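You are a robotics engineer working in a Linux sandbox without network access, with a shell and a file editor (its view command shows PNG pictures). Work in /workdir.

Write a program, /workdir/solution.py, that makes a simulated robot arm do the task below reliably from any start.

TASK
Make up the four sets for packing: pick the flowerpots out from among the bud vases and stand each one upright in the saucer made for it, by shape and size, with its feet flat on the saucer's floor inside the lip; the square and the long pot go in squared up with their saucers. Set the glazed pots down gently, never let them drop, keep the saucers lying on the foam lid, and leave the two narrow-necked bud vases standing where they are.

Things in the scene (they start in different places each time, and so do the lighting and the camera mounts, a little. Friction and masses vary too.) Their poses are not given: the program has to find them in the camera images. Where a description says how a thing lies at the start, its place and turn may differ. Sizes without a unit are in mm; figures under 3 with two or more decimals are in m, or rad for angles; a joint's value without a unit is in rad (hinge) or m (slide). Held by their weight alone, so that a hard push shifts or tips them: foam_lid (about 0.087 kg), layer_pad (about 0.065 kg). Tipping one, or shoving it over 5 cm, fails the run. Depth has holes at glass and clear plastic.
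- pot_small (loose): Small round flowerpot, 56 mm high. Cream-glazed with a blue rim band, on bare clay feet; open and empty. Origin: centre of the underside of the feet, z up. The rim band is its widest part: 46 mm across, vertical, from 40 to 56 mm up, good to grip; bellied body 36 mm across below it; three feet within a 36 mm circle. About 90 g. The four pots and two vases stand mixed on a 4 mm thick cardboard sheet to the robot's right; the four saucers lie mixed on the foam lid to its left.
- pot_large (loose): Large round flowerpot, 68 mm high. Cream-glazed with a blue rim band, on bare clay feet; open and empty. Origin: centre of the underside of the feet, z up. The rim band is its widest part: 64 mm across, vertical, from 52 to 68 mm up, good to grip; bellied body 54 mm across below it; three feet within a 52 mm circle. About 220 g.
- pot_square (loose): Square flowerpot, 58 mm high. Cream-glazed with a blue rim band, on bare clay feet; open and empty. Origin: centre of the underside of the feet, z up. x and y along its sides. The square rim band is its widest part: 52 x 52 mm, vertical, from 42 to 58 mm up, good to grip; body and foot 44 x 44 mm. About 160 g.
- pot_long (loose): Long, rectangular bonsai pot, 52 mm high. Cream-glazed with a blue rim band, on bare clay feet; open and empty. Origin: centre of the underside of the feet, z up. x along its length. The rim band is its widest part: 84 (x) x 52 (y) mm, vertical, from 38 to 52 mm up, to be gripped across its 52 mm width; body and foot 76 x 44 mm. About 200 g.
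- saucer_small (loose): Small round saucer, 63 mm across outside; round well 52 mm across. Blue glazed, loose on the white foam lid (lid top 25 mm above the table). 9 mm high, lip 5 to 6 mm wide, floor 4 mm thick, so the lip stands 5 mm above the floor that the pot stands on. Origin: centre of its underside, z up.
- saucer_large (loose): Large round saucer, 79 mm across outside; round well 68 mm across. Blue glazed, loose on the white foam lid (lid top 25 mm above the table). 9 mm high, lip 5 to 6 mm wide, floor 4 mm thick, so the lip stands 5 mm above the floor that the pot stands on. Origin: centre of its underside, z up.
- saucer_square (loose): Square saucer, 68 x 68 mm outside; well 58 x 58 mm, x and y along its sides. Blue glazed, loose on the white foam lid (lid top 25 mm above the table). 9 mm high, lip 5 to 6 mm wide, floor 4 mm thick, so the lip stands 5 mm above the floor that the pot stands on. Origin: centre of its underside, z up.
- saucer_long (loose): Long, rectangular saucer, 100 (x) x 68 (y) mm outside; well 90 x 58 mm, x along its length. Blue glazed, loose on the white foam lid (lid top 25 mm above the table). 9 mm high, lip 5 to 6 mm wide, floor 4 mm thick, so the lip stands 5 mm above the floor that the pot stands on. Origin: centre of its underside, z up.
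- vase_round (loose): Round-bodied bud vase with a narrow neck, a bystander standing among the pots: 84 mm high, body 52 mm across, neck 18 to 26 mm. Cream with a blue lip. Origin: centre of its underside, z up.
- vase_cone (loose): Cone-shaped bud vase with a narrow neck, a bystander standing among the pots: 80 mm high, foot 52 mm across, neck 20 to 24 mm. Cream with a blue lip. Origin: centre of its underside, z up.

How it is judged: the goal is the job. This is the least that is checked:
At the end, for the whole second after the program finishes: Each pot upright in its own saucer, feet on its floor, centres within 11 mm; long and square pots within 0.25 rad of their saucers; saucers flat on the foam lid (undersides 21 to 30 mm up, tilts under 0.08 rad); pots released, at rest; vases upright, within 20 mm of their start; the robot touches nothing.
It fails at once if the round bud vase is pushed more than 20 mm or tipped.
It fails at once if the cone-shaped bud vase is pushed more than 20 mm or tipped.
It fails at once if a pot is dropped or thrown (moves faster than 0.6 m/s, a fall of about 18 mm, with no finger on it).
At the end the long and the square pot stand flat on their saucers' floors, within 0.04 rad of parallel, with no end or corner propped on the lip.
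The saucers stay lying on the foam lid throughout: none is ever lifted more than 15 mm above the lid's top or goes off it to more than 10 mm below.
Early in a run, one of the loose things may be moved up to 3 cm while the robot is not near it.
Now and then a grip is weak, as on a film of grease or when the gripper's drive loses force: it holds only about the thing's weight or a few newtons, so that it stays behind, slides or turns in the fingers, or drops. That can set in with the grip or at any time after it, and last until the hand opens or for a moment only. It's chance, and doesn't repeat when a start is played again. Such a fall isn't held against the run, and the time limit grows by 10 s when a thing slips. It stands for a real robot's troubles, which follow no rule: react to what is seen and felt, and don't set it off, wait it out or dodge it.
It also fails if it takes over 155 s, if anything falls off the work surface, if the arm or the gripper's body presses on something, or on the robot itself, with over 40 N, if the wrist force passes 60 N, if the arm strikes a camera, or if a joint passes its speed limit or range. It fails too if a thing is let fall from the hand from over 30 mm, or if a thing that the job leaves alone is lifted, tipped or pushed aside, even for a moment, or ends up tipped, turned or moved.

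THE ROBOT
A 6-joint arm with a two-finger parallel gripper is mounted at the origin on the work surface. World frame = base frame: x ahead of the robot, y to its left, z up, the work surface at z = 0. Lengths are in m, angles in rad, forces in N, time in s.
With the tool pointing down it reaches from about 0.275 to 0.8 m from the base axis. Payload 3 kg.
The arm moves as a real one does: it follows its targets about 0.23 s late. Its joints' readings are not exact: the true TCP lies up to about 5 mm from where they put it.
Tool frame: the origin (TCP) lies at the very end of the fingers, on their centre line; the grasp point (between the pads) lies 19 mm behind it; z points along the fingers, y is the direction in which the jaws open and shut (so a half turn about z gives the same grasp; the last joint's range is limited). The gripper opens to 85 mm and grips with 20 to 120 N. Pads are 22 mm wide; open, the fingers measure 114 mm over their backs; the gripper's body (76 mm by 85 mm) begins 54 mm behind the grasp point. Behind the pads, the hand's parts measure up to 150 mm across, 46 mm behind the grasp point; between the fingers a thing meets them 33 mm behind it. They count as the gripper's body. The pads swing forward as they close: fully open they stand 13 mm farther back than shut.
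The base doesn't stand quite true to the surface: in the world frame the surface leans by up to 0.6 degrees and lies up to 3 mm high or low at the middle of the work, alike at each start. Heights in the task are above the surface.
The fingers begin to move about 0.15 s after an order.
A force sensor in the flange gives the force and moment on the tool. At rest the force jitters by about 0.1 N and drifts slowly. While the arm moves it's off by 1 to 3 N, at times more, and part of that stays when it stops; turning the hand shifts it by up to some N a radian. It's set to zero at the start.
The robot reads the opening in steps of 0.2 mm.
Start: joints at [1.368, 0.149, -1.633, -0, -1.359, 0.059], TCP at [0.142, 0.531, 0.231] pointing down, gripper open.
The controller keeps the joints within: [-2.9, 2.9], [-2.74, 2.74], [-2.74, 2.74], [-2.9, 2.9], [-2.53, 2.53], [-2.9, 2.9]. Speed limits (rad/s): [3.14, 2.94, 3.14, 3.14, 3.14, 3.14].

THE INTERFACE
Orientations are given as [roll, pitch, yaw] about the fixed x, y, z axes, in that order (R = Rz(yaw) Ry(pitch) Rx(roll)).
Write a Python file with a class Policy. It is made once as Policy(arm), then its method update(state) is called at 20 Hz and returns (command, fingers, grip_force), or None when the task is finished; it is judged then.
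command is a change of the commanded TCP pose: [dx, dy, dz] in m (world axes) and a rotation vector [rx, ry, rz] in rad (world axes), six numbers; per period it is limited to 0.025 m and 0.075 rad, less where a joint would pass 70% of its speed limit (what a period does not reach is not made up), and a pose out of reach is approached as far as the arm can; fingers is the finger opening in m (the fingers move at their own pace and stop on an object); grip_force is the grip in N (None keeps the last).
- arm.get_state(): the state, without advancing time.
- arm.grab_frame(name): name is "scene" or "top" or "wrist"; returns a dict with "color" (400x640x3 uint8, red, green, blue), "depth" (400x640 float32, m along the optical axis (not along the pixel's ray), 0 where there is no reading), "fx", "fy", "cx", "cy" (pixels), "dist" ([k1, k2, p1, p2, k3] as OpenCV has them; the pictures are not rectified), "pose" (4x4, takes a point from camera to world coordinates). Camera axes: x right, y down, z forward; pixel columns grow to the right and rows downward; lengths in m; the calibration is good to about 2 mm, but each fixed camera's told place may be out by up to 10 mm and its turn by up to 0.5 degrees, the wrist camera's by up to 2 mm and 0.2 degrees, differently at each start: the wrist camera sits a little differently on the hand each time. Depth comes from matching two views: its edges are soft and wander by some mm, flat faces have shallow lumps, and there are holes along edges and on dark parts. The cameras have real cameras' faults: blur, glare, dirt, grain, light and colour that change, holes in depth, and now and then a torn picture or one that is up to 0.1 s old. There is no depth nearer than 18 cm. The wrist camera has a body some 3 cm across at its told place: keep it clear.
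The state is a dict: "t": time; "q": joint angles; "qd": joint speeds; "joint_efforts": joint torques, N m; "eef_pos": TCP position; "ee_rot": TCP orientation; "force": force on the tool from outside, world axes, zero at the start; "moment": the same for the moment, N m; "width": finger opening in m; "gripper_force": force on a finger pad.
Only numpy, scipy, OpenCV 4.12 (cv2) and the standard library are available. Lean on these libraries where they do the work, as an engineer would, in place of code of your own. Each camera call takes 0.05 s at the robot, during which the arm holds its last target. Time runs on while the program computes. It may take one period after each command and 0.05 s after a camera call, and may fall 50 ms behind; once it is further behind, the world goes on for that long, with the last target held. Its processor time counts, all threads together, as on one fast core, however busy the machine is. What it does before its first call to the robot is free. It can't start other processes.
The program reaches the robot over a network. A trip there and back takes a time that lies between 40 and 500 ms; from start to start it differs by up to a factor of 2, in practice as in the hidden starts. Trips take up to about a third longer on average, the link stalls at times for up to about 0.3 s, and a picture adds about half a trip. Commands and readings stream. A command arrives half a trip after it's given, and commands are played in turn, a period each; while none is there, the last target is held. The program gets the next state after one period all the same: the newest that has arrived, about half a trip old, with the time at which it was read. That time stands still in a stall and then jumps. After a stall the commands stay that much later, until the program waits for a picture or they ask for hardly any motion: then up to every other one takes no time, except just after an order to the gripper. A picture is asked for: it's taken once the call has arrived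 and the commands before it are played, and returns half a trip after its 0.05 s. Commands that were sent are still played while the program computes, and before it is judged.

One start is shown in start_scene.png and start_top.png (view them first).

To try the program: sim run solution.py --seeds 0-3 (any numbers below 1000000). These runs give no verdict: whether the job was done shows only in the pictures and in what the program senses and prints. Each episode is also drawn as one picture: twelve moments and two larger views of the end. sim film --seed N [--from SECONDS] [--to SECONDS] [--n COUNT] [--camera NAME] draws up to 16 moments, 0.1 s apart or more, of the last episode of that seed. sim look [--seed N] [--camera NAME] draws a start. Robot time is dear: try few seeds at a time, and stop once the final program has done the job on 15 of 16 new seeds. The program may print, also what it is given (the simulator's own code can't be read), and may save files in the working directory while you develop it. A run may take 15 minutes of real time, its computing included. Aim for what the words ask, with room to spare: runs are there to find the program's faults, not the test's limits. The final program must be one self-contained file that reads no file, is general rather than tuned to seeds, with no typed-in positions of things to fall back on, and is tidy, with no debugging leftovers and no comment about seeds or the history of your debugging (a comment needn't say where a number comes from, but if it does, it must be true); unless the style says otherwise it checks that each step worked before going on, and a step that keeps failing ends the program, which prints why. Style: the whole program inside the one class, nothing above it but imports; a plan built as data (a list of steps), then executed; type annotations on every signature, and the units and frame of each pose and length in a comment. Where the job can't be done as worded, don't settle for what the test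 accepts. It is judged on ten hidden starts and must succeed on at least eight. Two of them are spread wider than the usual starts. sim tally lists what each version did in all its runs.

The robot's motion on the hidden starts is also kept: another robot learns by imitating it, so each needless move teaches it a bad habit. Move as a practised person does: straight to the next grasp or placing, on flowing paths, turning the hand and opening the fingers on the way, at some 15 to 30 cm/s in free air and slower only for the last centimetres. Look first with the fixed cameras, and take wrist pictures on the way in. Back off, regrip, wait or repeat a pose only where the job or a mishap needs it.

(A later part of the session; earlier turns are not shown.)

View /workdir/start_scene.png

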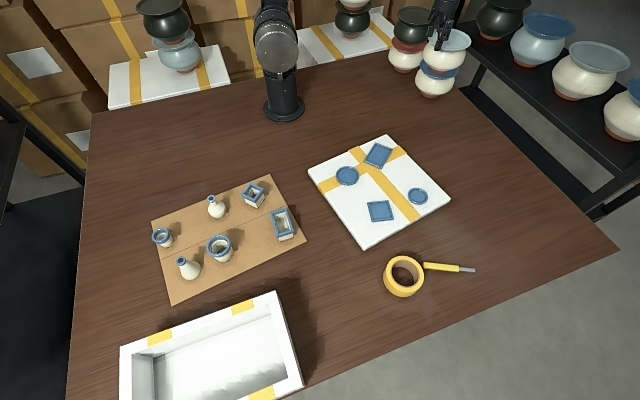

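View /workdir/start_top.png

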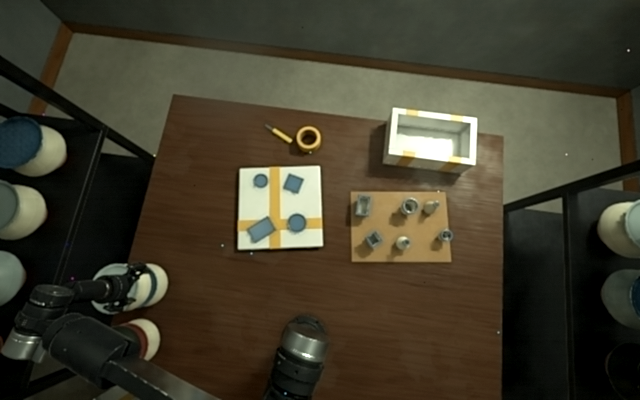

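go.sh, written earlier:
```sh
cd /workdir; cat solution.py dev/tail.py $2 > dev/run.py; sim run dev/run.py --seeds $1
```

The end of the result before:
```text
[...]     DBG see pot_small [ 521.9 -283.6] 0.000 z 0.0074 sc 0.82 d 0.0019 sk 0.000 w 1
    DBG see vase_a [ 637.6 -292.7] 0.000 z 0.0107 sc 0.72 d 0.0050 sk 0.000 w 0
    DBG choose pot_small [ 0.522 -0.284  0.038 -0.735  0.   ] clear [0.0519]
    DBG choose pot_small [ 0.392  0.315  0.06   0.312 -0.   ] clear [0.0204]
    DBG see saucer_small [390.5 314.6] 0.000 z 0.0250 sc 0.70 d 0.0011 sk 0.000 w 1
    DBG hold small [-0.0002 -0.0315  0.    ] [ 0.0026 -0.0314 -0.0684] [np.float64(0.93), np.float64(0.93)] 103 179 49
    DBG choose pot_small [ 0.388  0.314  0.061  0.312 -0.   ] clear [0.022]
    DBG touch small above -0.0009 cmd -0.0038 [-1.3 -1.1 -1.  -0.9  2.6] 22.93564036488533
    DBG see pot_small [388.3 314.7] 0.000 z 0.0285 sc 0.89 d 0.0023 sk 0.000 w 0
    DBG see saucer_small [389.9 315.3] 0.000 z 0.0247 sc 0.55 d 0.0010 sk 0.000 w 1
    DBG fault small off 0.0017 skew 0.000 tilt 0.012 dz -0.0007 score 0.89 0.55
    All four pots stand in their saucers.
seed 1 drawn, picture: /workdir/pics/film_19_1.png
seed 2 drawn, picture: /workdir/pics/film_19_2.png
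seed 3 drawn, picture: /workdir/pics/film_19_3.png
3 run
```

```bash
cd /workdir && cat > dev/sum.sh <<'E'
awk '/DBG choose/{match($0,/clear \[.*\]/); c=substr($0,RSTART+7,RLENGTH-8)+0; if(c<0.014)print; next} /DBG see/{for(i=1;i<=NF;i++) if($i=="d" && $(i+1)>0.012 || $i=="d" && $(i+1)>0.006 && $NF==1){print;next}; next} /DBG look|printed/{next} {print}' dev/out.txt | sed 's/np.float64//g'
E
sh dev/go.sh 4-9 > dev/out.txt; sh dev/sum.sh
```

```text
seed 4: ran (40.18 s, 0.62 s of it while the program computed)
  peaks (forces smoothed over 0.04 s; joint_speed as a share of its limit): {'wrist_N': 20.54, 'joint_speed': 0.28}
    ID 5008b74e
    DBG saucers [0.92, 0.78, 0.77, 0.68]
    DBG saucers [0.92, 0.82, 0.77, 0.76]
    DBG hold long [-0.0007 -0.0263 -0.    ] [-0.0003 -0.0261 -0.0159] [(1.25), (1.25)] 84 200 142
    DBG touch long above 0.0001 cmd -0.0023 [-1.6 -1.5 -1.8  0.1 10. ] 24.72282439470291
    DBG fault long off 0.0011 skew 0.003 tilt 0.001 dz 0.0004 score 0.87 0.49
    DBG choose pot_small [ 0.444 -0.267  0.035 -0.455  0.   ] clear [0.0139]
    DBG hold small [-0.0002 -0.0314  0.    ] [ 0.0014 -0.0305 -0.0464] [(0.4), (0.4)] 106 180 44
    DBG touch small above -0.0006 cmd -0.0030 [-1.5 -1.  -1.1  2.   3.7] 22.990613104775548
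    DBG fault small off 0.0012 skew 0.000 tilt 0.013 dz -0.0007 score 0.89 0.56
    DBG hold large [-0.0003 -0.0398  0.    ] [-0.0002 -0.044  -0.0017] [(1.91), (1.91)] 94 200 255
    DBG touch large above -0.0011 cmd -0.0038 [-1.  -1.6 -1.5 -0.1  3.7] 27.674926158506423
    DBG fault large off 0.0006 skew 0.000 tilt 0.006 dz -0.0006 score 0.89 0.46
    DBG hold square [-0.0003 -0.0323  0.    ] [ 0.0005 -0.0314 -0.0482] [(1.62), (1.62)] 99 186 109
    DBG touch square above 0.0003 cmd -0.0020 [-1.6 -0.9 -1.3 -1.9  5. ] 24.12899672985077
    DBG fault square off 0.0008 skew 0.001 tilt 0.009 dz 0.0002 score 0.90 0.40
    All four pots stand in their saucers.
seed 5: ran (41.19 s, 0.36 s of it while the program computed)
  peaks (forces smoothed over 0.04 s; joint_speed as a share of its limit): {'wrist_N': 33.66, 'joint_speed': 0.2}
    ID 9627afbd
    DBG saucers [0.84, 0.75, 0.71, 0.72]
    DBG hold square [-0.0003 -0.0323  0.    ] [ 0.0007 -0.0319 -0.0273] [(1.57), (1.57)] 99 184 98
    DBG touch square above 0.0002 cmd -0.0030 [-1.7 -1.  -1.2 -1.2 13. ] 25.288826823234558
    DBG fault square off 0.0005 skew 0.001 tilt 0.002 dz 0.0001 score 0.87 0.36
    DBG hold small [-0.0004 -0.0314  0.    ] [ 0.0011 -0.0295 -0.0201] [(0.28), (0.28)] 106 180 26
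    DBG touch small above -0.0009 cmd -0.0033 [-1.  -0.6 -0.7 -0.2  4.4] 23.07659313082695
    DBG fault small off 0.0009 skew 0.000 tilt 0.003 dz -0.0010 score 0.86 0.49
    DBG hold large [-0.0003 -0.0398  0.    ] [ 0.0008 -0.0401 -0.0005] [(4.73), (4.7)] 95 200 208
    DBG touch large above -0.0010 cmd -0.0035 [-1.6 -1.5 -2.   1.3  3.6] 25.08348900679266
    DBG fault large off 0.0001 skew 0.000 tilt 0.006 dz -0.0011 score 0.82 0.43
    DBG hold long [-0.0004 -0.0263  0.    ] [ 0.0006 -0.0257 -0.0149] [(1.39), (1.38)] 83 200 122
    DBG touch long above 0.0002 cmd -0.0030 [-1.7 -1.7 -2.   0.9  5.7] 24.37541037797928
    DBG fault long off 0.0017 skew 0.003 tilt 0.006 dz 0.0003 score 0.88 0.40
    All four pots stand in their saucers.
seed 6: ran (42.92 s, 0.55 s of it while the program computed)
  peaks (forces smoothed over 0.04 s; joint_speed as a share of its limit): {'wrist_N': 19.7, 'joint_speed': 0.21}
    ID 573053e6
    DBG saucers [0.8, 0.35, 0.86, 0.69]
    DBG saucers [0.82, 0.75, 0.86, 0.69]
    DBG saucers [0.82, 0.85, 0.86, 0.69]
    DBG choose pot_square [ 0.426 -0.081  0.035  0.262  0.   ] clear [0.0103]
    DBG choose pot_square [ 0.424 -0.078  0.038  0.321  0.   ] clear [0.0125]
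    DBG hold square [-0.0003 -0.0324  0.    ] [-0.0006 -0.0321 -0.0152] [(1.35), (1.35)] 100 185 114
    DBG touch square above 0.0004 cmd -0.0022 [-0.6 -0.5 -0.5  2.4  3.2] 23.8105309009552
    DBG fault square off 0.0012 skew 0.012 tilt 0.005 dz 0.0001 score 0.86 0.38
    DBG hold small [ 0.     -0.0315  0.    ] [ 0.0012 -0.0294 -0.0028] [(0.26), (0.26)] 106 179 42
    DBG touch small above -0.0010 cmd -0.0038 [-0.5 -0.7  0.9  2.8  4.2] 22.996231773868203
    DBG fault small off 0.0009 skew 0.000 tilt 0.011 dz -0.0009 score 0.91 0.51
    DBG hold long [ 0.     -0.0263 -0.    ] [ 0.0009 -0.0258 -0.0225] [(1.36), (1.36)] 83 200 130
    DBG touch long above 0.0004 cmd -0.0020 [-1.  -1.2 -0.7  1.9  4.4] 23.96507352590561
    DBG fault long off 0.0008 skew 0.002 tilt 0.003 dz 0.0003 score 0.83 0.38
    DBG hold large [-0.0001 -0.0398  0.    ] [ 0.0017 -0.0433 -0.0544] [(2.96), (2.96)] 93 190 235
    DBG touch large above -0.0008 cmd -0.0030 [-2.1 -2.3 -2.2 -0.5  1.6] 29.89256804692559
    DBG fault large off 0.0008 skew 0.000 tilt 0.010 dz -0.0009 score 0.87 0.44
    All four pots stand in their saucers.
seed 7: ran (43.9 s, 0.56 s of it while the program computed)
  peaks (forces smoothed over 0.04 s; joint_speed as a share of its limit): {'wrist_N': 25.33, 'joint_speed': 0.2}
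    ID acb1140f
    DBG saucers [0.74, 0.78, 0.74, 0.54]
    DBG saucers [0.81, 0.81, 0.79, 0.54]
    DBG saucers [0.81, 0.81, 0.79, 0.54]
    DBG hold long [-0.0003 -0.0263 -0.    ] [ 0.001  -0.0257 -0.024 ] [(1.25), (1.25)] 83 200 121
    DBG touch long above 0.0003 cmd -0.0022 [-2.  -2.1 -2.   0.8  2.4] 24.034205675125122
    DBG fault long off 0.0018 skew 0.004 tilt 0.005 dz 0.0002 score 0.86 0.51
    DBG hold small [-0.0004 -0.0317  0.    ] [ 0.0022 -0.0305 -0.0611] [(0.62), (0.62)] 104 180 45
    DBG touch small above -0.0008 cmd -0.0030 [-0.9 -0.4  0.2  0.1  4.3] 23.037036722525954
    DBG fault small off 0.0018 skew 0.000 tilt 0.008 dz -0.0012 score 0.91 0.51
    DBG hold large [-0.0003 -0.0399  0.    ] [ 0.0009 -0.0409 -0.0122] [(1.54), (1.54)] 94 200 240
    DBG touch large above -0.0006 cmd -0.0030 [-0.9 -1.4 -1.2  2.   3.7] 25.155943734571338
    DBG fault large off 0.0010 skew 0.000 tilt 0.008 dz -0.0009 score 0.89 0.46
    DBG hold square [-0.0004 -0.0325  0.    ] [ 0.0001 -0.0321 -0.018 ] [(1.11), (1.11)] 99 184 113
    DBG touch square above 0.0001 cmd -0.0023 [-1.4 -1.1 -0.9  0.5  5. ] 23.995084762573242
    DBG fault square off 0.0013 skew 0.000 tilt 0.005 dz 0.0001 score 0.85 0.35
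    All four pots stand in their saucers.
seed 8: stopped at 19.08 s: the program stopped with an error, or used up its computing time (19.08 s, 0.6 s of it while the program computed)
  peaks (forces smoothed over 0.04 s; joint_speed as a share of its limit): {'wrist_N': 15.76, 'joint_speed': 0.2}
    Traceback (most recent call last):
      File "/workdir/dev/run.py", line 960, in update
        try: r=super().update(st)
               ~~~~~~~~~~~~~~^^^^
      File "/workdir/dev/run.py", line 117, in update
        next(self.program)
        ~~~~^^^^^^^^^^^^^^
      File "/workdir/dev/run.py", line 136, in _execute
        yield from actions[step.action](step.name)
      File "/workdir/dev/run.py", line 234, in _place
        yield from self._set_down(name, self._seat(name))
      File "/workdir/dev/run.py", line 372, in _set_down
        print("DBG touch", name, "above %.4f cmd %.4f" % (above, self.pose[2] - landing), np.round(list(self.forces)[-5:], 1), self.state['gripper_force'])
                                                          ^^^^^
    UnboundLocalError: cannot access local variable 'above' where it is not associated with a value
    ID cb5b1b2d
    DBG saucers [0.51, 0.57, 0.82, 0.74]
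    DBG saucers [0.51, 0.82, 0.82, 0.78]
    DBG saucers [0.51, 0.82, 0.82, 0.83]
    DBG hold long [-0.     -0.0263 -0.    ] [ 0.0006 -0.0262 -0.0107] [(1.4), (1.4)] 83 200 134
    DBG touch long above 0.0001 cmd -0.0023 [-1.  -0.6 -1.2  1.9  5.1] 24.015195965766907
    DBG fault long off 0.0010 skew 0.004 tilt 0.004 dz 0.0001 score 0.89 0.43
    DBG hold small [-0.0004 -0.0315  0.    ] [-0.1009 -0.0755  0.5628] [(605.46), (720.09)] 106 200 120
seed 9: ran (39.78 s, 0.47 s of it while the program computed)
  peaks (forces smoothed over 0.04 s; joint_speed as a share of its limit): {'wrist_N': 21.55, 'joint_speed': 0.23}
    ID c2b14bae
    DBG saucers [0.86, 0.76, 0.81, 0.72]
    DBG hold small [ 0.0002 -0.0314  0.    ] [ 0.0019 -0.0305 -0.0499] [(0.8), (0.8)] 104 180 45
    DBG touch small above -0.0007 cmd -0.0028 [-1.5 -1.8 -1.2 -0.8  2.4] 22.887763185426593
    DBG fault small off 0.0012 skew 0.000 tilt 0.006 dz -0.0008 score 0.87 0.51
    DBG hold large [-0.0004 -0.0399  0.    ] [-0.0005 -0.0409 -0.0019] [(2.17), (2.17)] 96 200 233
    DBG touch large above -0.0005 cmd -0.0028 [-2.  -1.6 -2.  -2.6  3.8] 25.351879186928272
    DBG fault large off 0.0011 skew 0.000 tilt 0.011 dz -0.0011 score 0.84 0.47
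    DBG hold long [-0.0006 -0.0265 -0.    ] [-0.0003 -0.0266 -0.0125] [(1.02), (1.02)] 84 200 149
    DBG touch long above 0.0003 cmd -0.0020 [-3.  -3.  -2.7  0.6  4.7] 24.324807822704315
    DBG fault long off 0.0013 skew 0.000 tilt 0.005 dz 0.0003 score 0.89 0.39
    DBG hold square [-0.0003 -0.0324  0.    ] [-0.0009 -0.0322 -0.0108] [(1.28), (1.28)] 100 185 116
    DBG touch square above 0.0003 cmd -0.0023 [-1.2 -1.6 -1.8  0.   3. ] 23.829086422920227
    DBG fault square off 0.0012 skew 0.004 tilt 0.001 dz 0.0002 score 0.87 0.48
    All four pots stand in their saucers.
seed 4 drawn, picture: /workdir/pics/film_25_4.png
seed 5 drawn, picture: /workdir/pics/film_25_5.png
seed 6 drawn, picture: /workdir/pics/film_25_6.png
seed 7 drawn, picture: /workdir/pics/film_25_7.png
seed 8 drawn, picture: /workdir/pics/film_25_8.png
seed 9 drawn, picture: /workdir/pics/film_25_9.png
6 run
```

```bash
cd /workdir && python3 dev/show.py cb5b1b2d | tail -3; cat > dev/grip.py <<'E'
from u import *
import sys
for r in sys.argv[1:]:
    fr,log=pickle.load(open('dev/runs/%s.pkl'%r,'rb'));print(r);seg=[]
    for st,p,o,c in log:
        if st['gripper_force']>0: seg.append((st['t'],st['width']*1000,st['gripper_force']))
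        elif seg:
            s=np.array(seg);seg=[];print('  t %.1f-%.1f'%(s[0,0],s[-1,0]),'w',s[::10,1].round(1),'f',s[::10,2].round(0),'min %.1f'%s[1:-1,2].min(initial=99))
E
python3 dev/grip.py 5008b74e 573053e6 cb5b1b2d; n=$(python3 dev/show.py cb5b1b2d | tail -1 | cut -d' ' -f1); python3 dev/show.py cb5b1b2d $n 3 4
```

View /workdir/dev/a.png

```text
8 wrist 12.01 12.35 [0.468 0.154 0.182 1.215 0.   ] [0.464 0.186 0.162] w 0.072
9 wrist 14.41 14.58 [ 0.492 -0.317  0.114  0.343  0.   ] [ 0.491 -0.308  0.143] w 0.066
10 wrist 18.78 19.04 [0.603 0.27  0.105 0.343 0.   ] [0.602 0.257 0.116] w 0.045
5008b74e
  t 7.4-10.5 w [51.7 51.5 51.5 51.5 51.5 51.5 51.5] f [23. 23. 23. 23. 23. 23. 26.] min 23.4
  t 14.8-19.6 w [45.4 45.2 45.2 45.2 45.2 45.2 45.2 45.2 45.2 45.2] f [22. 23. 23. 23. 23. 23. 23. 23. 23. 23.] min 21.2
  t 23.9-27.8 w [63.  61.7 61.7 61.7 61.7 61.7 61.7 61.7] f [22. 29. 27. 27. 27. 27. 27. 28.] min 21.6
  t 32.6-37.3 w [51.7 51.5 51.5 51.5 51.5 51.5 51.5 51.5 51.5 51.5] f [24. 23. 23. 23. 23. 23. 23. 23. 23. 25.] min 23.1
573053e6
  t 6.5-11.1 w [51.5 51.5 51.5 51.5 51.5 51.5 51.5 51.5 51.5] f [23. 23. 23. 23. 23. 23. 23. 23. 23.] min 23.3
  t 16.1-20.9 w [47.9 45.2 45.2 45.2 45.2 45.2 45.2 45.2 45.2 45.2] f [ 1. 23. 23. 23. 23. 23. 23. 23. 23. 24.] min 21.5
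  t 25.5-30.2 w [51.5 51.5 51.5 51.5 51.5 51.5 51.5 51.5 51.5] f [23. 23. 23. 23. 23. 23. 23. 23. 23.] min 22.8
  t 35.5-40.5 w [62.3 62.1 62.1 61.7 61.7 61.7 61.7 61.7 61.7 61.7] f [23. 25. 25. 29. 30. 30. 30. 30. 30. 30.] min 22.3
cb5b1b2d
  t 7.0-11.0 w [51.5 51.5 51.5 51.5 51.5 51.5 51.5 51.5 51.5] f [23. 23. 23. 23. 23. 23. 23. 23. 25.] min 23.3
```

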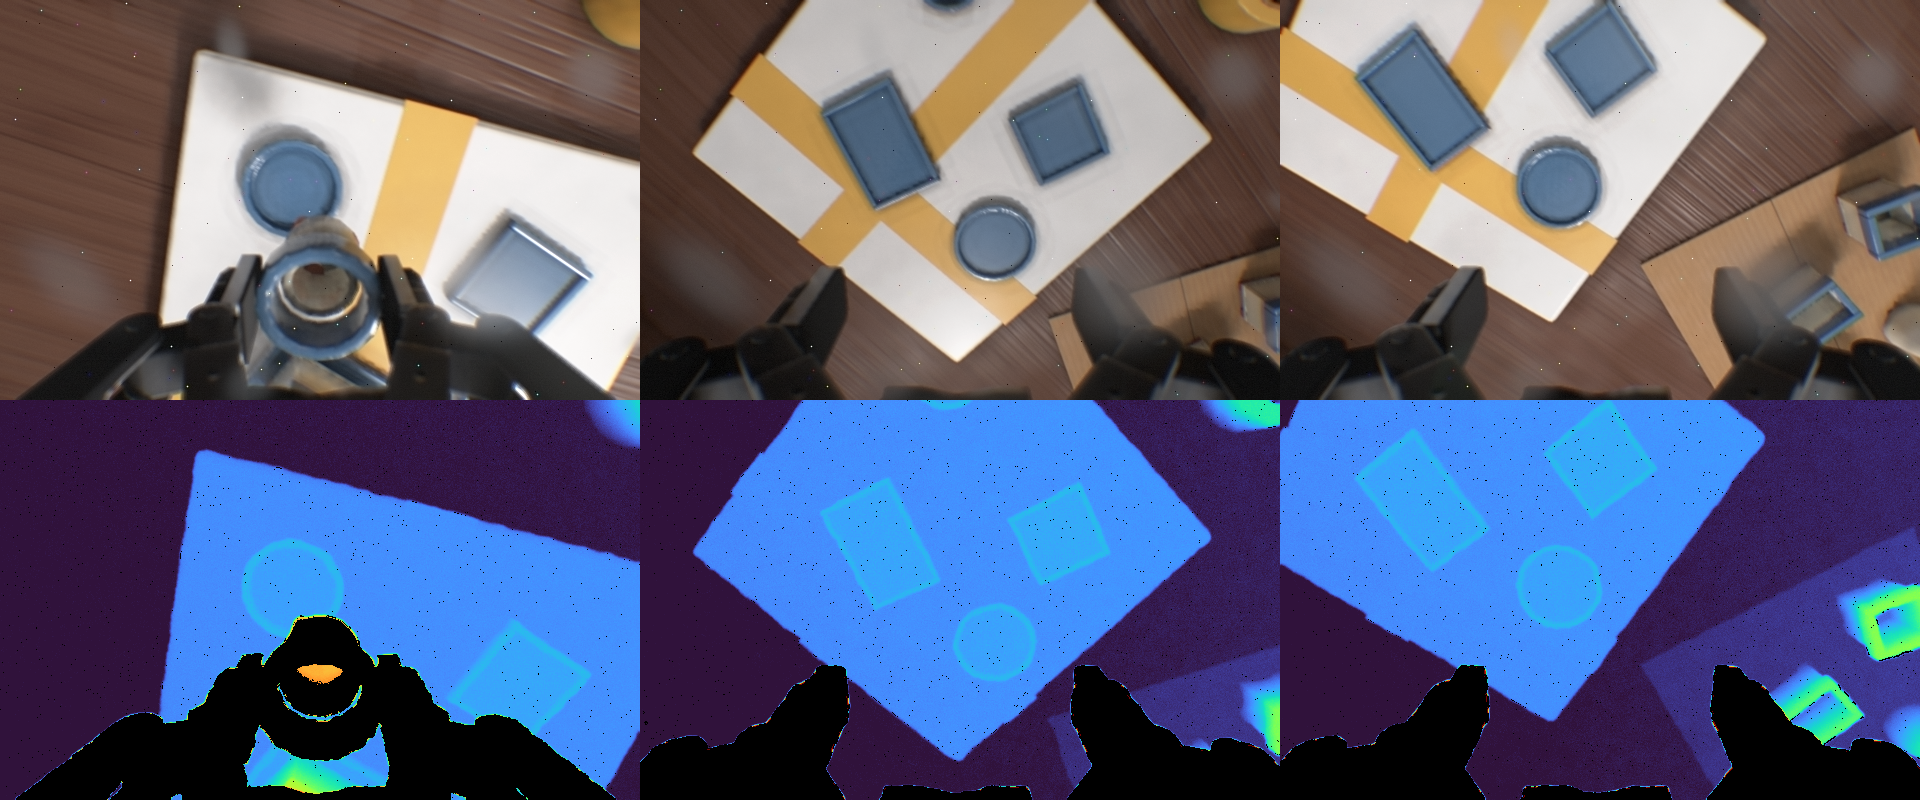

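```bash
cd /workdir && python3 - <<'E'
s=open('solution.py').read()
def rep(a,b,n=1):
    global s
    assert s.count(a)>=1,a
    s=s.replace(a,b)
rep("""        low = strip @ frame["pose"][2, :3] + frame["pose"][2, 3] < self.things["saucer_" + self.held].base + 0.014
        background = ndimage.binary_opening((valid & low).mean(axis=1) > 0.5, iterations=2)
""","""        strip = strip @ self.mount[:3, :3].T + self.mount[:3, 3]  # m, hand frame
        near = (abs(strip[..., 0] - self.hold[0]) < shape.half_x + 0.012) & (strip[..., 2] > self.hold[1] - 0.027)
        background = ndimage.binary_opening((valid & ~near).mean(axis=1) > 0.5, iterations=2)
""")
rep("""        solid = ndimage.binary_erosion(valid & ~low, np.ones((5, 1)))
        points = strip[first:last][solid[first:last]] @ self.mount[:3, :3].T + self.mount[:3, 3]
""","""        points = strip[first:last][ndimage.binary_erosion(valid & near, np.ones((5, 1)))[first:last]]
""")
rep("""        hold = fits[int(fits[1].cost < fits[0].cost - 1)].x
        print("DBG hold", self.held, self.hold.round(4), hold.round(4), [round(f.cost, 2) for f in fits], first, last, len(points))
        self.hold = np.where(abs(hold - self.hold) > [0.0, 0.003, 0.08], hold, self.hold)
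""","""        best = min(fits, key=attrgetter("cost"))
        change = abs(best.x - self.hold)
        print("DBG hold", self.held, self.hold.round(4), best.x.round(4), [round(f.cost, 2) for f in fits], first, last, len(points))
        if best.cost < 20 and np.all(change < [0.025, 0.028, 0.6]):
            self.hold = np.where(change > [0.0, 0.003, 0.08], best.x, self.hold)
""")
rep("""x_scale=[0.001, 0.001, 0.03], loss="soft_l1",
""","""x_scale=[0.001, 0.001, 0.03], loss="cauchy", f_scale=2.0,
""")
rep("from typing","from operator import attrgetter\nfrom typing")
rep("key=self._cost_of",'key=attrgetter("cost")')
s=s[:s.index("\n    @staticmethod\n    def _cost_of")]
open('solution.py','w').write(s)
E
cat > dev/t5.py <<'E'
import sys;sys.path.insert(0,'/workdir')
from u import *
from solution import Policy
class A:
    def grab_frame(s,n): return s.d[n]
for r in sorted(glob.glob('dev/runs/*.pkl')):
    fr,log=pickle.load(open(r,'rb'))
    if fr[0]['name']!='wrist': continue
    a=A();a.d={'wrist':fr[0],'scene':fr[1]};P=Policy(a);P.update(log[0][0]);print(r)
    for f in fr[2:]:
        st=f['st']
        if st['gripper_force']>5:
            n=min(P.SETS,key=lambda n:np.linalg.norm(f['things']['saucer_'+n][0]-f['cmd'][:2]))
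            for sl in (0,.015):
                a.d={'wrist':f};P.held=n;P.hold=np.array([0,-dict(long=.0263,small=.0314,large=.0399,square=.0325)[n]+sl,0]);P._measure_hold(P._grab('wrist'))
E
python3 dev/t5.py | grep -v look | sed 's/np.float64//g' | awk 'NR%1==0' | grep -E 'small|large|pkl' | head -70
cat > dev/drop.py <<'E'

_Logged = Policy
class Policy(_Logged):
    """dev only: lets go of each pot once, part of the way to its saucer"""
    def __init__(s, arm):
        super().__init__(arm); s._done=set(); s._t0=None; s._fake=None; s._r=np.random.default_rng(int(_time.time()*1e6)%2**31); s._n=0
    def update(s, st):
        if s.held and s.held not in s._done and s._fake is None:
            if s._t0 is None: s._t0=st['t']; s._delay=s._r.uniform(*DELAY)
            if st['t']-s._t0>s._delay: s._fake=s.opening; s._done.add(s.held); s._t0=None; print('DROP',s.held,st['t'],st['eef_pos'].round(3))
        if s._fake is not None and st['gripper_force']<1: st=dict(st,width=s._fake,gripper_force=0.)
        r=super().update(st)
        if s._fake is not None and s.held is None: s._fake=None
        if r is not None and s._fake is not None: r=(r[0],s._fake+.008,r[2])
        if s._n!=len(s._a.fr) and len(s._done): s._n=len(s._a.fr)
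        return r
DELAY=(0.6,2.2)
E
sh dev/go.sh 8 dev/drop.py > dev/out.txt; sh dev/sum.sh
```

```text
dev/runs/10e72f2f.pkl
DBG hold small [ 0.     -0.0314  0.    ] [ 0.0007 -0.0287  0.0031] [(0.49), (0.49)] 107 180 46
DBG hold small [ 0.     -0.0164  0.    ] [ 0.0005 -0.0289  0.0033] [(0.67), (0.67)] 107 180 46
DBG hold large [ 0.     -0.0399  0.    ] [ 0.0006 -0.0412 -0.0086] [(0.97), (0.97)] 94 200 234
DBG hold large [ 0.     -0.0249  0.    ] [ 0.0007 -0.0412 -0.0096] [(1.28), (1.28)] 94 200 234
dev/runs/3ebfc948.pkl
DBG hold large [ 0.     -0.0399  0.    ] [-0.0004 -0.04    0.0032] [(1.93), (1.93)] 96 200 234
DBG hold large [ 0.     -0.0249  0.    ] [-0.0004 -0.04    0.0005] [(2.2), (2.2)] 96 200 234
DBG hold small [ 0.     -0.0314  0.    ] [ 0.0026 -0.0315 -0.0675] [(1.0), (1.0)] 103 179 49
DBG hold small [ 0.     -0.0164  0.    ] [ 0.0026 -0.0314 -0.0666] [(1.27), (1.27)] 103 179 49
dev/runs/5008b74e.pkl
DBG hold small [ 0.     -0.0314  0.    ] [ 0.0014 -0.0305 -0.0449] [(0.42), (0.42)] 106 180 44
DBG hold small [ 0.     -0.0164  0.    ] [ 0.0018 -0.0293 -0.035 ] [(0.48), (0.48)] 106 180 44
DBG hold large [ 0.     -0.0399  0.    ] [-0.0011 -0.0442  0.0137] [(2.41), (2.41)] 95 200 255
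DBG hold large [ 0.     -0.0249  0.    ] [-0.0011 -0.0441  0.013 ] [(2.8), (2.8)] 95 200 255
dev/runs/573053e6.pkl
DBG hold small [ 0.     -0.0314  0.    ] [ 0.0012 -0.0294 -0.0029] [(0.26), (0.26)] 106 179 42
DBG hold small [ 0.     -0.0164  0.    ] [ 0.0012 -0.0294 -0.0033] [(0.45), (0.45)] 106 179 42
DBG hold large [ 0.     -0.0399  0.    ] [ 0.0017 -0.0433 -0.0541] [(3.04), (3.04)] 93 190 235
DBG hold large [ 0.     -0.0249  0.    ] [ 0.0012 -0.0434 -0.0437] [(4.1), (4.1)] 94 190 235
dev/runs/9627afbd.pkl
DBG hold small [ 0.     -0.0314  0.    ] [ 0.001  -0.0298 -0.0028] [(0.29), (0.29)] 106 179 26
DBG hold small [ 0.     -0.0164  0.    ] [ 0.001  -0.0297 -0.0028] [(0.5), (0.5)] 106 179 26
DBG hold large [ 0.     -0.0399  0.    ] [ 0.0007 -0.0402  0.0037] [(4.85), (4.91)] 95 200 208
DBG hold large [ 0.     -0.0249  0.    ] [ 0.0007 -0.0402  0.0027] [(5.17), (5.12)] 95 200 208
dev/runs/acb1140f.pkl
DBG hold small [ 0.     -0.0314  0.    ] [ 0.0022 -0.0311 -0.0513] [(0.41), (0.41)] 104 179 45
DBG hold small [ 0.     -0.0164  0.    ] [ 0.0021 -0.031  -0.0488] [(0.66), (0.66)] 104 179 45
DBG hold large [ 0.     -0.0399  0.    ] [ 0.0009 -0.0409 -0.0092] [(1.54), (1.54)] 94 200 240
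DBG hold large [ 0.     -0.0249  0.    ] [ 0.0009 -0.0409 -0.0102] [(1.83), (1.83)] 94 200 240
dev/runs/c2b14bae.pkl
DBG hold small [ 0.     -0.0314  0.    ] [ 0.0018 -0.0303 -0.0458] [(0.29), (0.29)] 105 180 45
DBG hold small [ 0.     -0.0164  0.    ] [ 0.0018 -0.0302 -0.045 ] [(0.52), (0.54)] 105 180 45
DBG hold large [ 0.     -0.0399  0.    ] [-0.0006 -0.0409  0.0031] [(2.25), (2.25)] 96 200 233
DBG hold large [ 0.     -0.0249  0.    ] [-0.0005 -0.0409  0.0021] [(2.55), (2.55)] 96 200 233
dev/runs/cb5b1b2d.pkl
DBG hold small [ 0.     -0.0314  0.    ] [ 0.0003 -0.0294  0.0016] [(0.14), (0.14)] 107 180 43
DBG hold small [ 0.     -0.0164  0.    ] [ 0.0003 -0.0293  0.0015] [(0.33), (0.33)] 107 180 43
dev/runs/cf0adfa3.pkl
DBG hold large [ 0.     -0.0399  0.    ] [-0.0011 -0.0409  0.0308] [(3.74), (3.75)] 96 200 206
DBG hold large [ 0.     -0.0249  0.    ] [-0.001  -0.0409  0.0269] [(4.04), (4.04)] 96 200 206
DBG hold small [ 0.     -0.0314  0.    ] [ 0.0017 -0.0287 -0.0216] [(0.22), (0.22)] 106 180 25
DBG hold small [ 0.     -0.0164  0.    ] [ 0.0017 -0.0286 -0.0216] [(0.39), (0.39)] 106 180 25
seed 8: stopped at 62.40 s: the program stopped with an error, or used up its computing time (62.4 s, 8.76 s of it while the program computed)
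  peaks (forces smoothed over 0.04 s; joint_speed as a share of its limit): {'wrist_N': 10.95, 'joint_speed': 0.34}
    ID 1af56252
    DBG saucers [0.53, 0.56, 0.83, 0.72]
    DBG saucers [0.53, 0.82, 0.83, 0.77]
    DBG saucers [0.53, 0.82, 0.83, 0.84]
    DROP long 8.2083 [ 0.522 -0.115  0.123]
    8.4 s: place long failed: it slipped out of the fingers
    DBG stray [0.537 0.132 0.049 2.356 1.681 1.688] [135. 136. 149. 156. 156. 157. 157. 167. 168. 191. 196. 197. 205. 209.
     224. 224. 224. 233. 236. 249. 261. 271. 292. 300. 301. 306. 307. 309.
     311. 311. 312. 328.] 250
    DBG stray [4.000e-01 1.000e-03 4.400e-02 4.729e+00 1.665e+00 1.577e+00] [ 23.  23.  33.  46.  58.  58.  58.  58.  58.  58.  58.  58.  58.  67.
      84.  84.  84.  85.  90.  91. 100. 100. 101. 102. 108. 108. 110. 110.
     111. 111. 114. 632.] 250
    DBG stray [ 0.531 -0.046  0.031  5.551  1.424  1.543] [  32.   32.   32.   33.   96.   96.   96.   97.  102.  122.  161.  161.
      161.  161.  161.  700.  720.  741.  742.  795.  798.  804.  804.  804.
      838.  884.  886.  972. 1278. 1278. 1352. 1386.] 250
    DBG stray [ 0.531 -0.047  0.03  -0.714  1.434  1.547] [  72.   72.   72.   72.   77.   77.   77.   77.  217.  234.  234.  234.
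      234.  234.  235.  235.  236.  236.  239.  716.  729.  822.  874.  874.
      910.  911.  920.  920.  969. 1179. 1362. 1405.] 250
    DBG fault long off 0.2362 skew 1.128 tilt 0.000 dz -0.0030 score 0.00 0.85
    17.8 s: stand_up long failed: the hand cannot take it the way it lies
    DBG stray [ 0.538 -0.055  0.033  2.512  1.94   1.64 ] [  72.   72.   72.   72.  110.  110.  110.  110.  110.  280.  280.  280.
      281.  281.  283.  306.  308.  309.  652.  653.  659.  659.  803.  805.
      805.  821.  825.  905. 1024. 1172. 1263. 1263.] 250
    DBG stray [0.63  0.131 0.048 1.535 1.571 1.666] [ 55.  55.  55.  71.  72. 103. 103. 108. 150. 159. 160. 178. 225. 225.
     230. 230. 241. 245. 250. 279. 352. 392. 395. 444. 468. 473. 693. 709.
     733. 735. 840. 850.] 250
    DBG stray [0.779 0.096 0.028 0.653 1.683 1.578] [ 291.  298.  298.  352.  415.  415.  504.  506.  531.  534.  535.  537.
      537.  538.  542.  542.  545.  549.  554.  560.  569.  570.  584.  587.
      588.  590.  592.  965.  967.  972. 1050. 1106.] 250
    DBG stray [ 0.612  0.155  0.042  4.4    0.068 -1.32 ] [ 54.  54.  54.  66.  94. 114. 122. 132. 137. 153. 165. 172. 172. 183.
     183. 187. 193. 195. 197. 208. 209. 209. 223. 238. 238. 242. 251. 251.
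     258. 291. 302. 366.] 250
    DBG stray [ 0.66   0.04   0.044  1.611  1.517 -1.487] [ 15.  18.  26.  26.  26.  26.  58.  58.  58.  58.  58.  59.  60.  64.
      64.  64.  64.  64.  66.  66.  66.  66.  66.  67.  67.  75. 146. 159.
     160. 170. 349. 385.] 250
    29.2 s: find long failed: it cannot be found at rest
    DBG stray [ 0.538 -0.054  0.033  2.431  1.94   1.606] [  69.   69.   69.   69.  119.  119.  119.  119.  233.  241.  241.  242.
      242.  242.  242.  242.  242.  660.  664.  664.  727.  777.  777.  817.
      858.  937.  996. 1179. 1179. 1186. 1236. 1274.] 250
    DBG stray [ 0.619  0.139  0.068  3.163 -1.589  3.186] [ 79. 116. 118. 119. 123. 124. 126. 132. 165. 199. 202. 203. 214. 216.
     223. 239. 243. 249. 255. 267. 267. 269. 270. 271. 274. 285. 295. 295.
     302. 304. 304. 331.] 250
    36.0 s: find long failed: it cannot be found at rest
    DBG stray [0.638 0.094 0.046 1.592 0.169 1.886] [ 643.  644.  647.  648.  648.  648.  649.  649.  653.  658.  658.  663.
      666.  678.  693.  797.  799.  808.  808.  808.  823.  896.  929.  929.
      952.  973.  974. 1144. 1171. 1187. 1531. 1982.] 250
    DBG stray [ 0.531 -0.048  0.03   5.551  1.402  1.536] [  78.   78.   78.   78.   78.   78.  114.  114.  114.  115.  252.  252.
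      252.  252.  252.  253.  253.  836.  848.  883.  937.  957. 1029. 1030.
     1031. 1035. 1075. 1076. 1089. 1475. 1515. 1606.] 250
    DBG stray [ 0.531 -0.047  0.031  2.423 -1.418 -1.602] [  48.   48.   48.   48.   49.   61.   61.   61.   62.  132.  144.  155.
      155.  155.  155.  155.  158.  656.  673.  688.  750.  758.  779.  781.
      786.  787.  792.  828.  852. 1234. 1246. 1254.] 250
    DBG stray [ 0.538 -0.055  0.033  2.455  1.922  1.61 ] [  21.   21.   21.   21.   57.   57.   57.   57.   57.  170.  171.  171.
      172.  177.  177.  590.  590.  603.  603.  706.  708.  752.  787.  787.
      791.  826.  843. 1218. 1244. 1267. 1311. 1336.]Traceback (most recent call last):
      File "/workdir/dev/run.py", line 978, in update
        r=super().update(st)
      File "/workdir/dev/run.py", line 965, in update
        if r is None: s._save()
                      ~~~~~~~^^
      File "/workdir/dev/run.py", line 956, in _save
        _pk.dump((s._a.fr,s._log),open('/workdir/dev/runs/%s.pkl'%s._id,'wb'))
        ~~~~~~~~^^^^^^^^^^^^^^^^^^^^^^^^^^^^^^^^^^^^^^^^^^^^^^^^^^^^^^^^^^^^^^
    OSError: [Errno 27] File too large
     250
    50.3 s: find long failed: it cannot be found at rest
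    DBG stray [ 0.538 -0.053  0.033  2.441  1.951 -1.528] [  58.   58.   58.   58.   58.   58.   94.   94.   94.  149.  197.  197.
      214.  214.  214.  214.  220.  230.  698.  707.  758.  764.  838.  851.
      852.  859.  868.  904. 1155. 1309. 1321. 1330.] 250
    DBG stray [0.784 0.096 0.029 0.606 1.552 1.558] [288. 288. 299. 300. 300. 444. 468. 469. 471. 474. 474. 487. 487. 494.
     495. 501. 502. 504. 506. 509. 509. 510. 513. 517. 546. 568. 616. 619.
     622. 790. 897. 899.] 250
    DBG stray [ 0.602  0.136  0.049 -1.581 -1.62   1.598] [ 26.  53.  61.  61.  61.  61.  65.  65.  84.  96. 109. 110. 132. 132.
     132. 132. 132. 234. 235. 238. 252. 260. 260. 264. 264. 264. 266. 278.
     323. 340. 354. 463.] 250
    DBG stray [ 0.567 -0.012  0.055  4.171  3.07   3.283] [284. 294. 295. 295. 295. 295. 295. 295. 300. 300. 301. 302. 303. 303.
     303. 353. 353. 354. 395. 402. 413. 468. 517. 518. 534. 535. 549. 562.
     640. 695. 708. 865.] 250
    DBG stray [0.63  0.059 0.07  0.301 1.548 0.037] [ 15.  16.  20.  20.  46.  91.  91.  91. 103. 103. 146. 320. 335. 340.
     368. 408. 412. 420. 451. 493. 494. 494. 497. 502. 512. 516. 530. 538.
     546. 553. 557. 576.] 250
    DBG stray [0.771 0.095 0.029 6.433 1.612 1.569] [200. 201. 204. 205. 289. 289. 301. 303. 314. 315. 332. 344. 344. 395.
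     400. 411. 418. 423. 432. 432. 444. 445. 447. 450. 451. 461. 515. 552.
     556. 556. 570. 662.] 250
    62.0 s: find long failed: it cannot be found at rest
    Giving up: find long failed 4 times.
seed 8 drawn, picture: /workdir/pics/film_26_8.png
1 run
```

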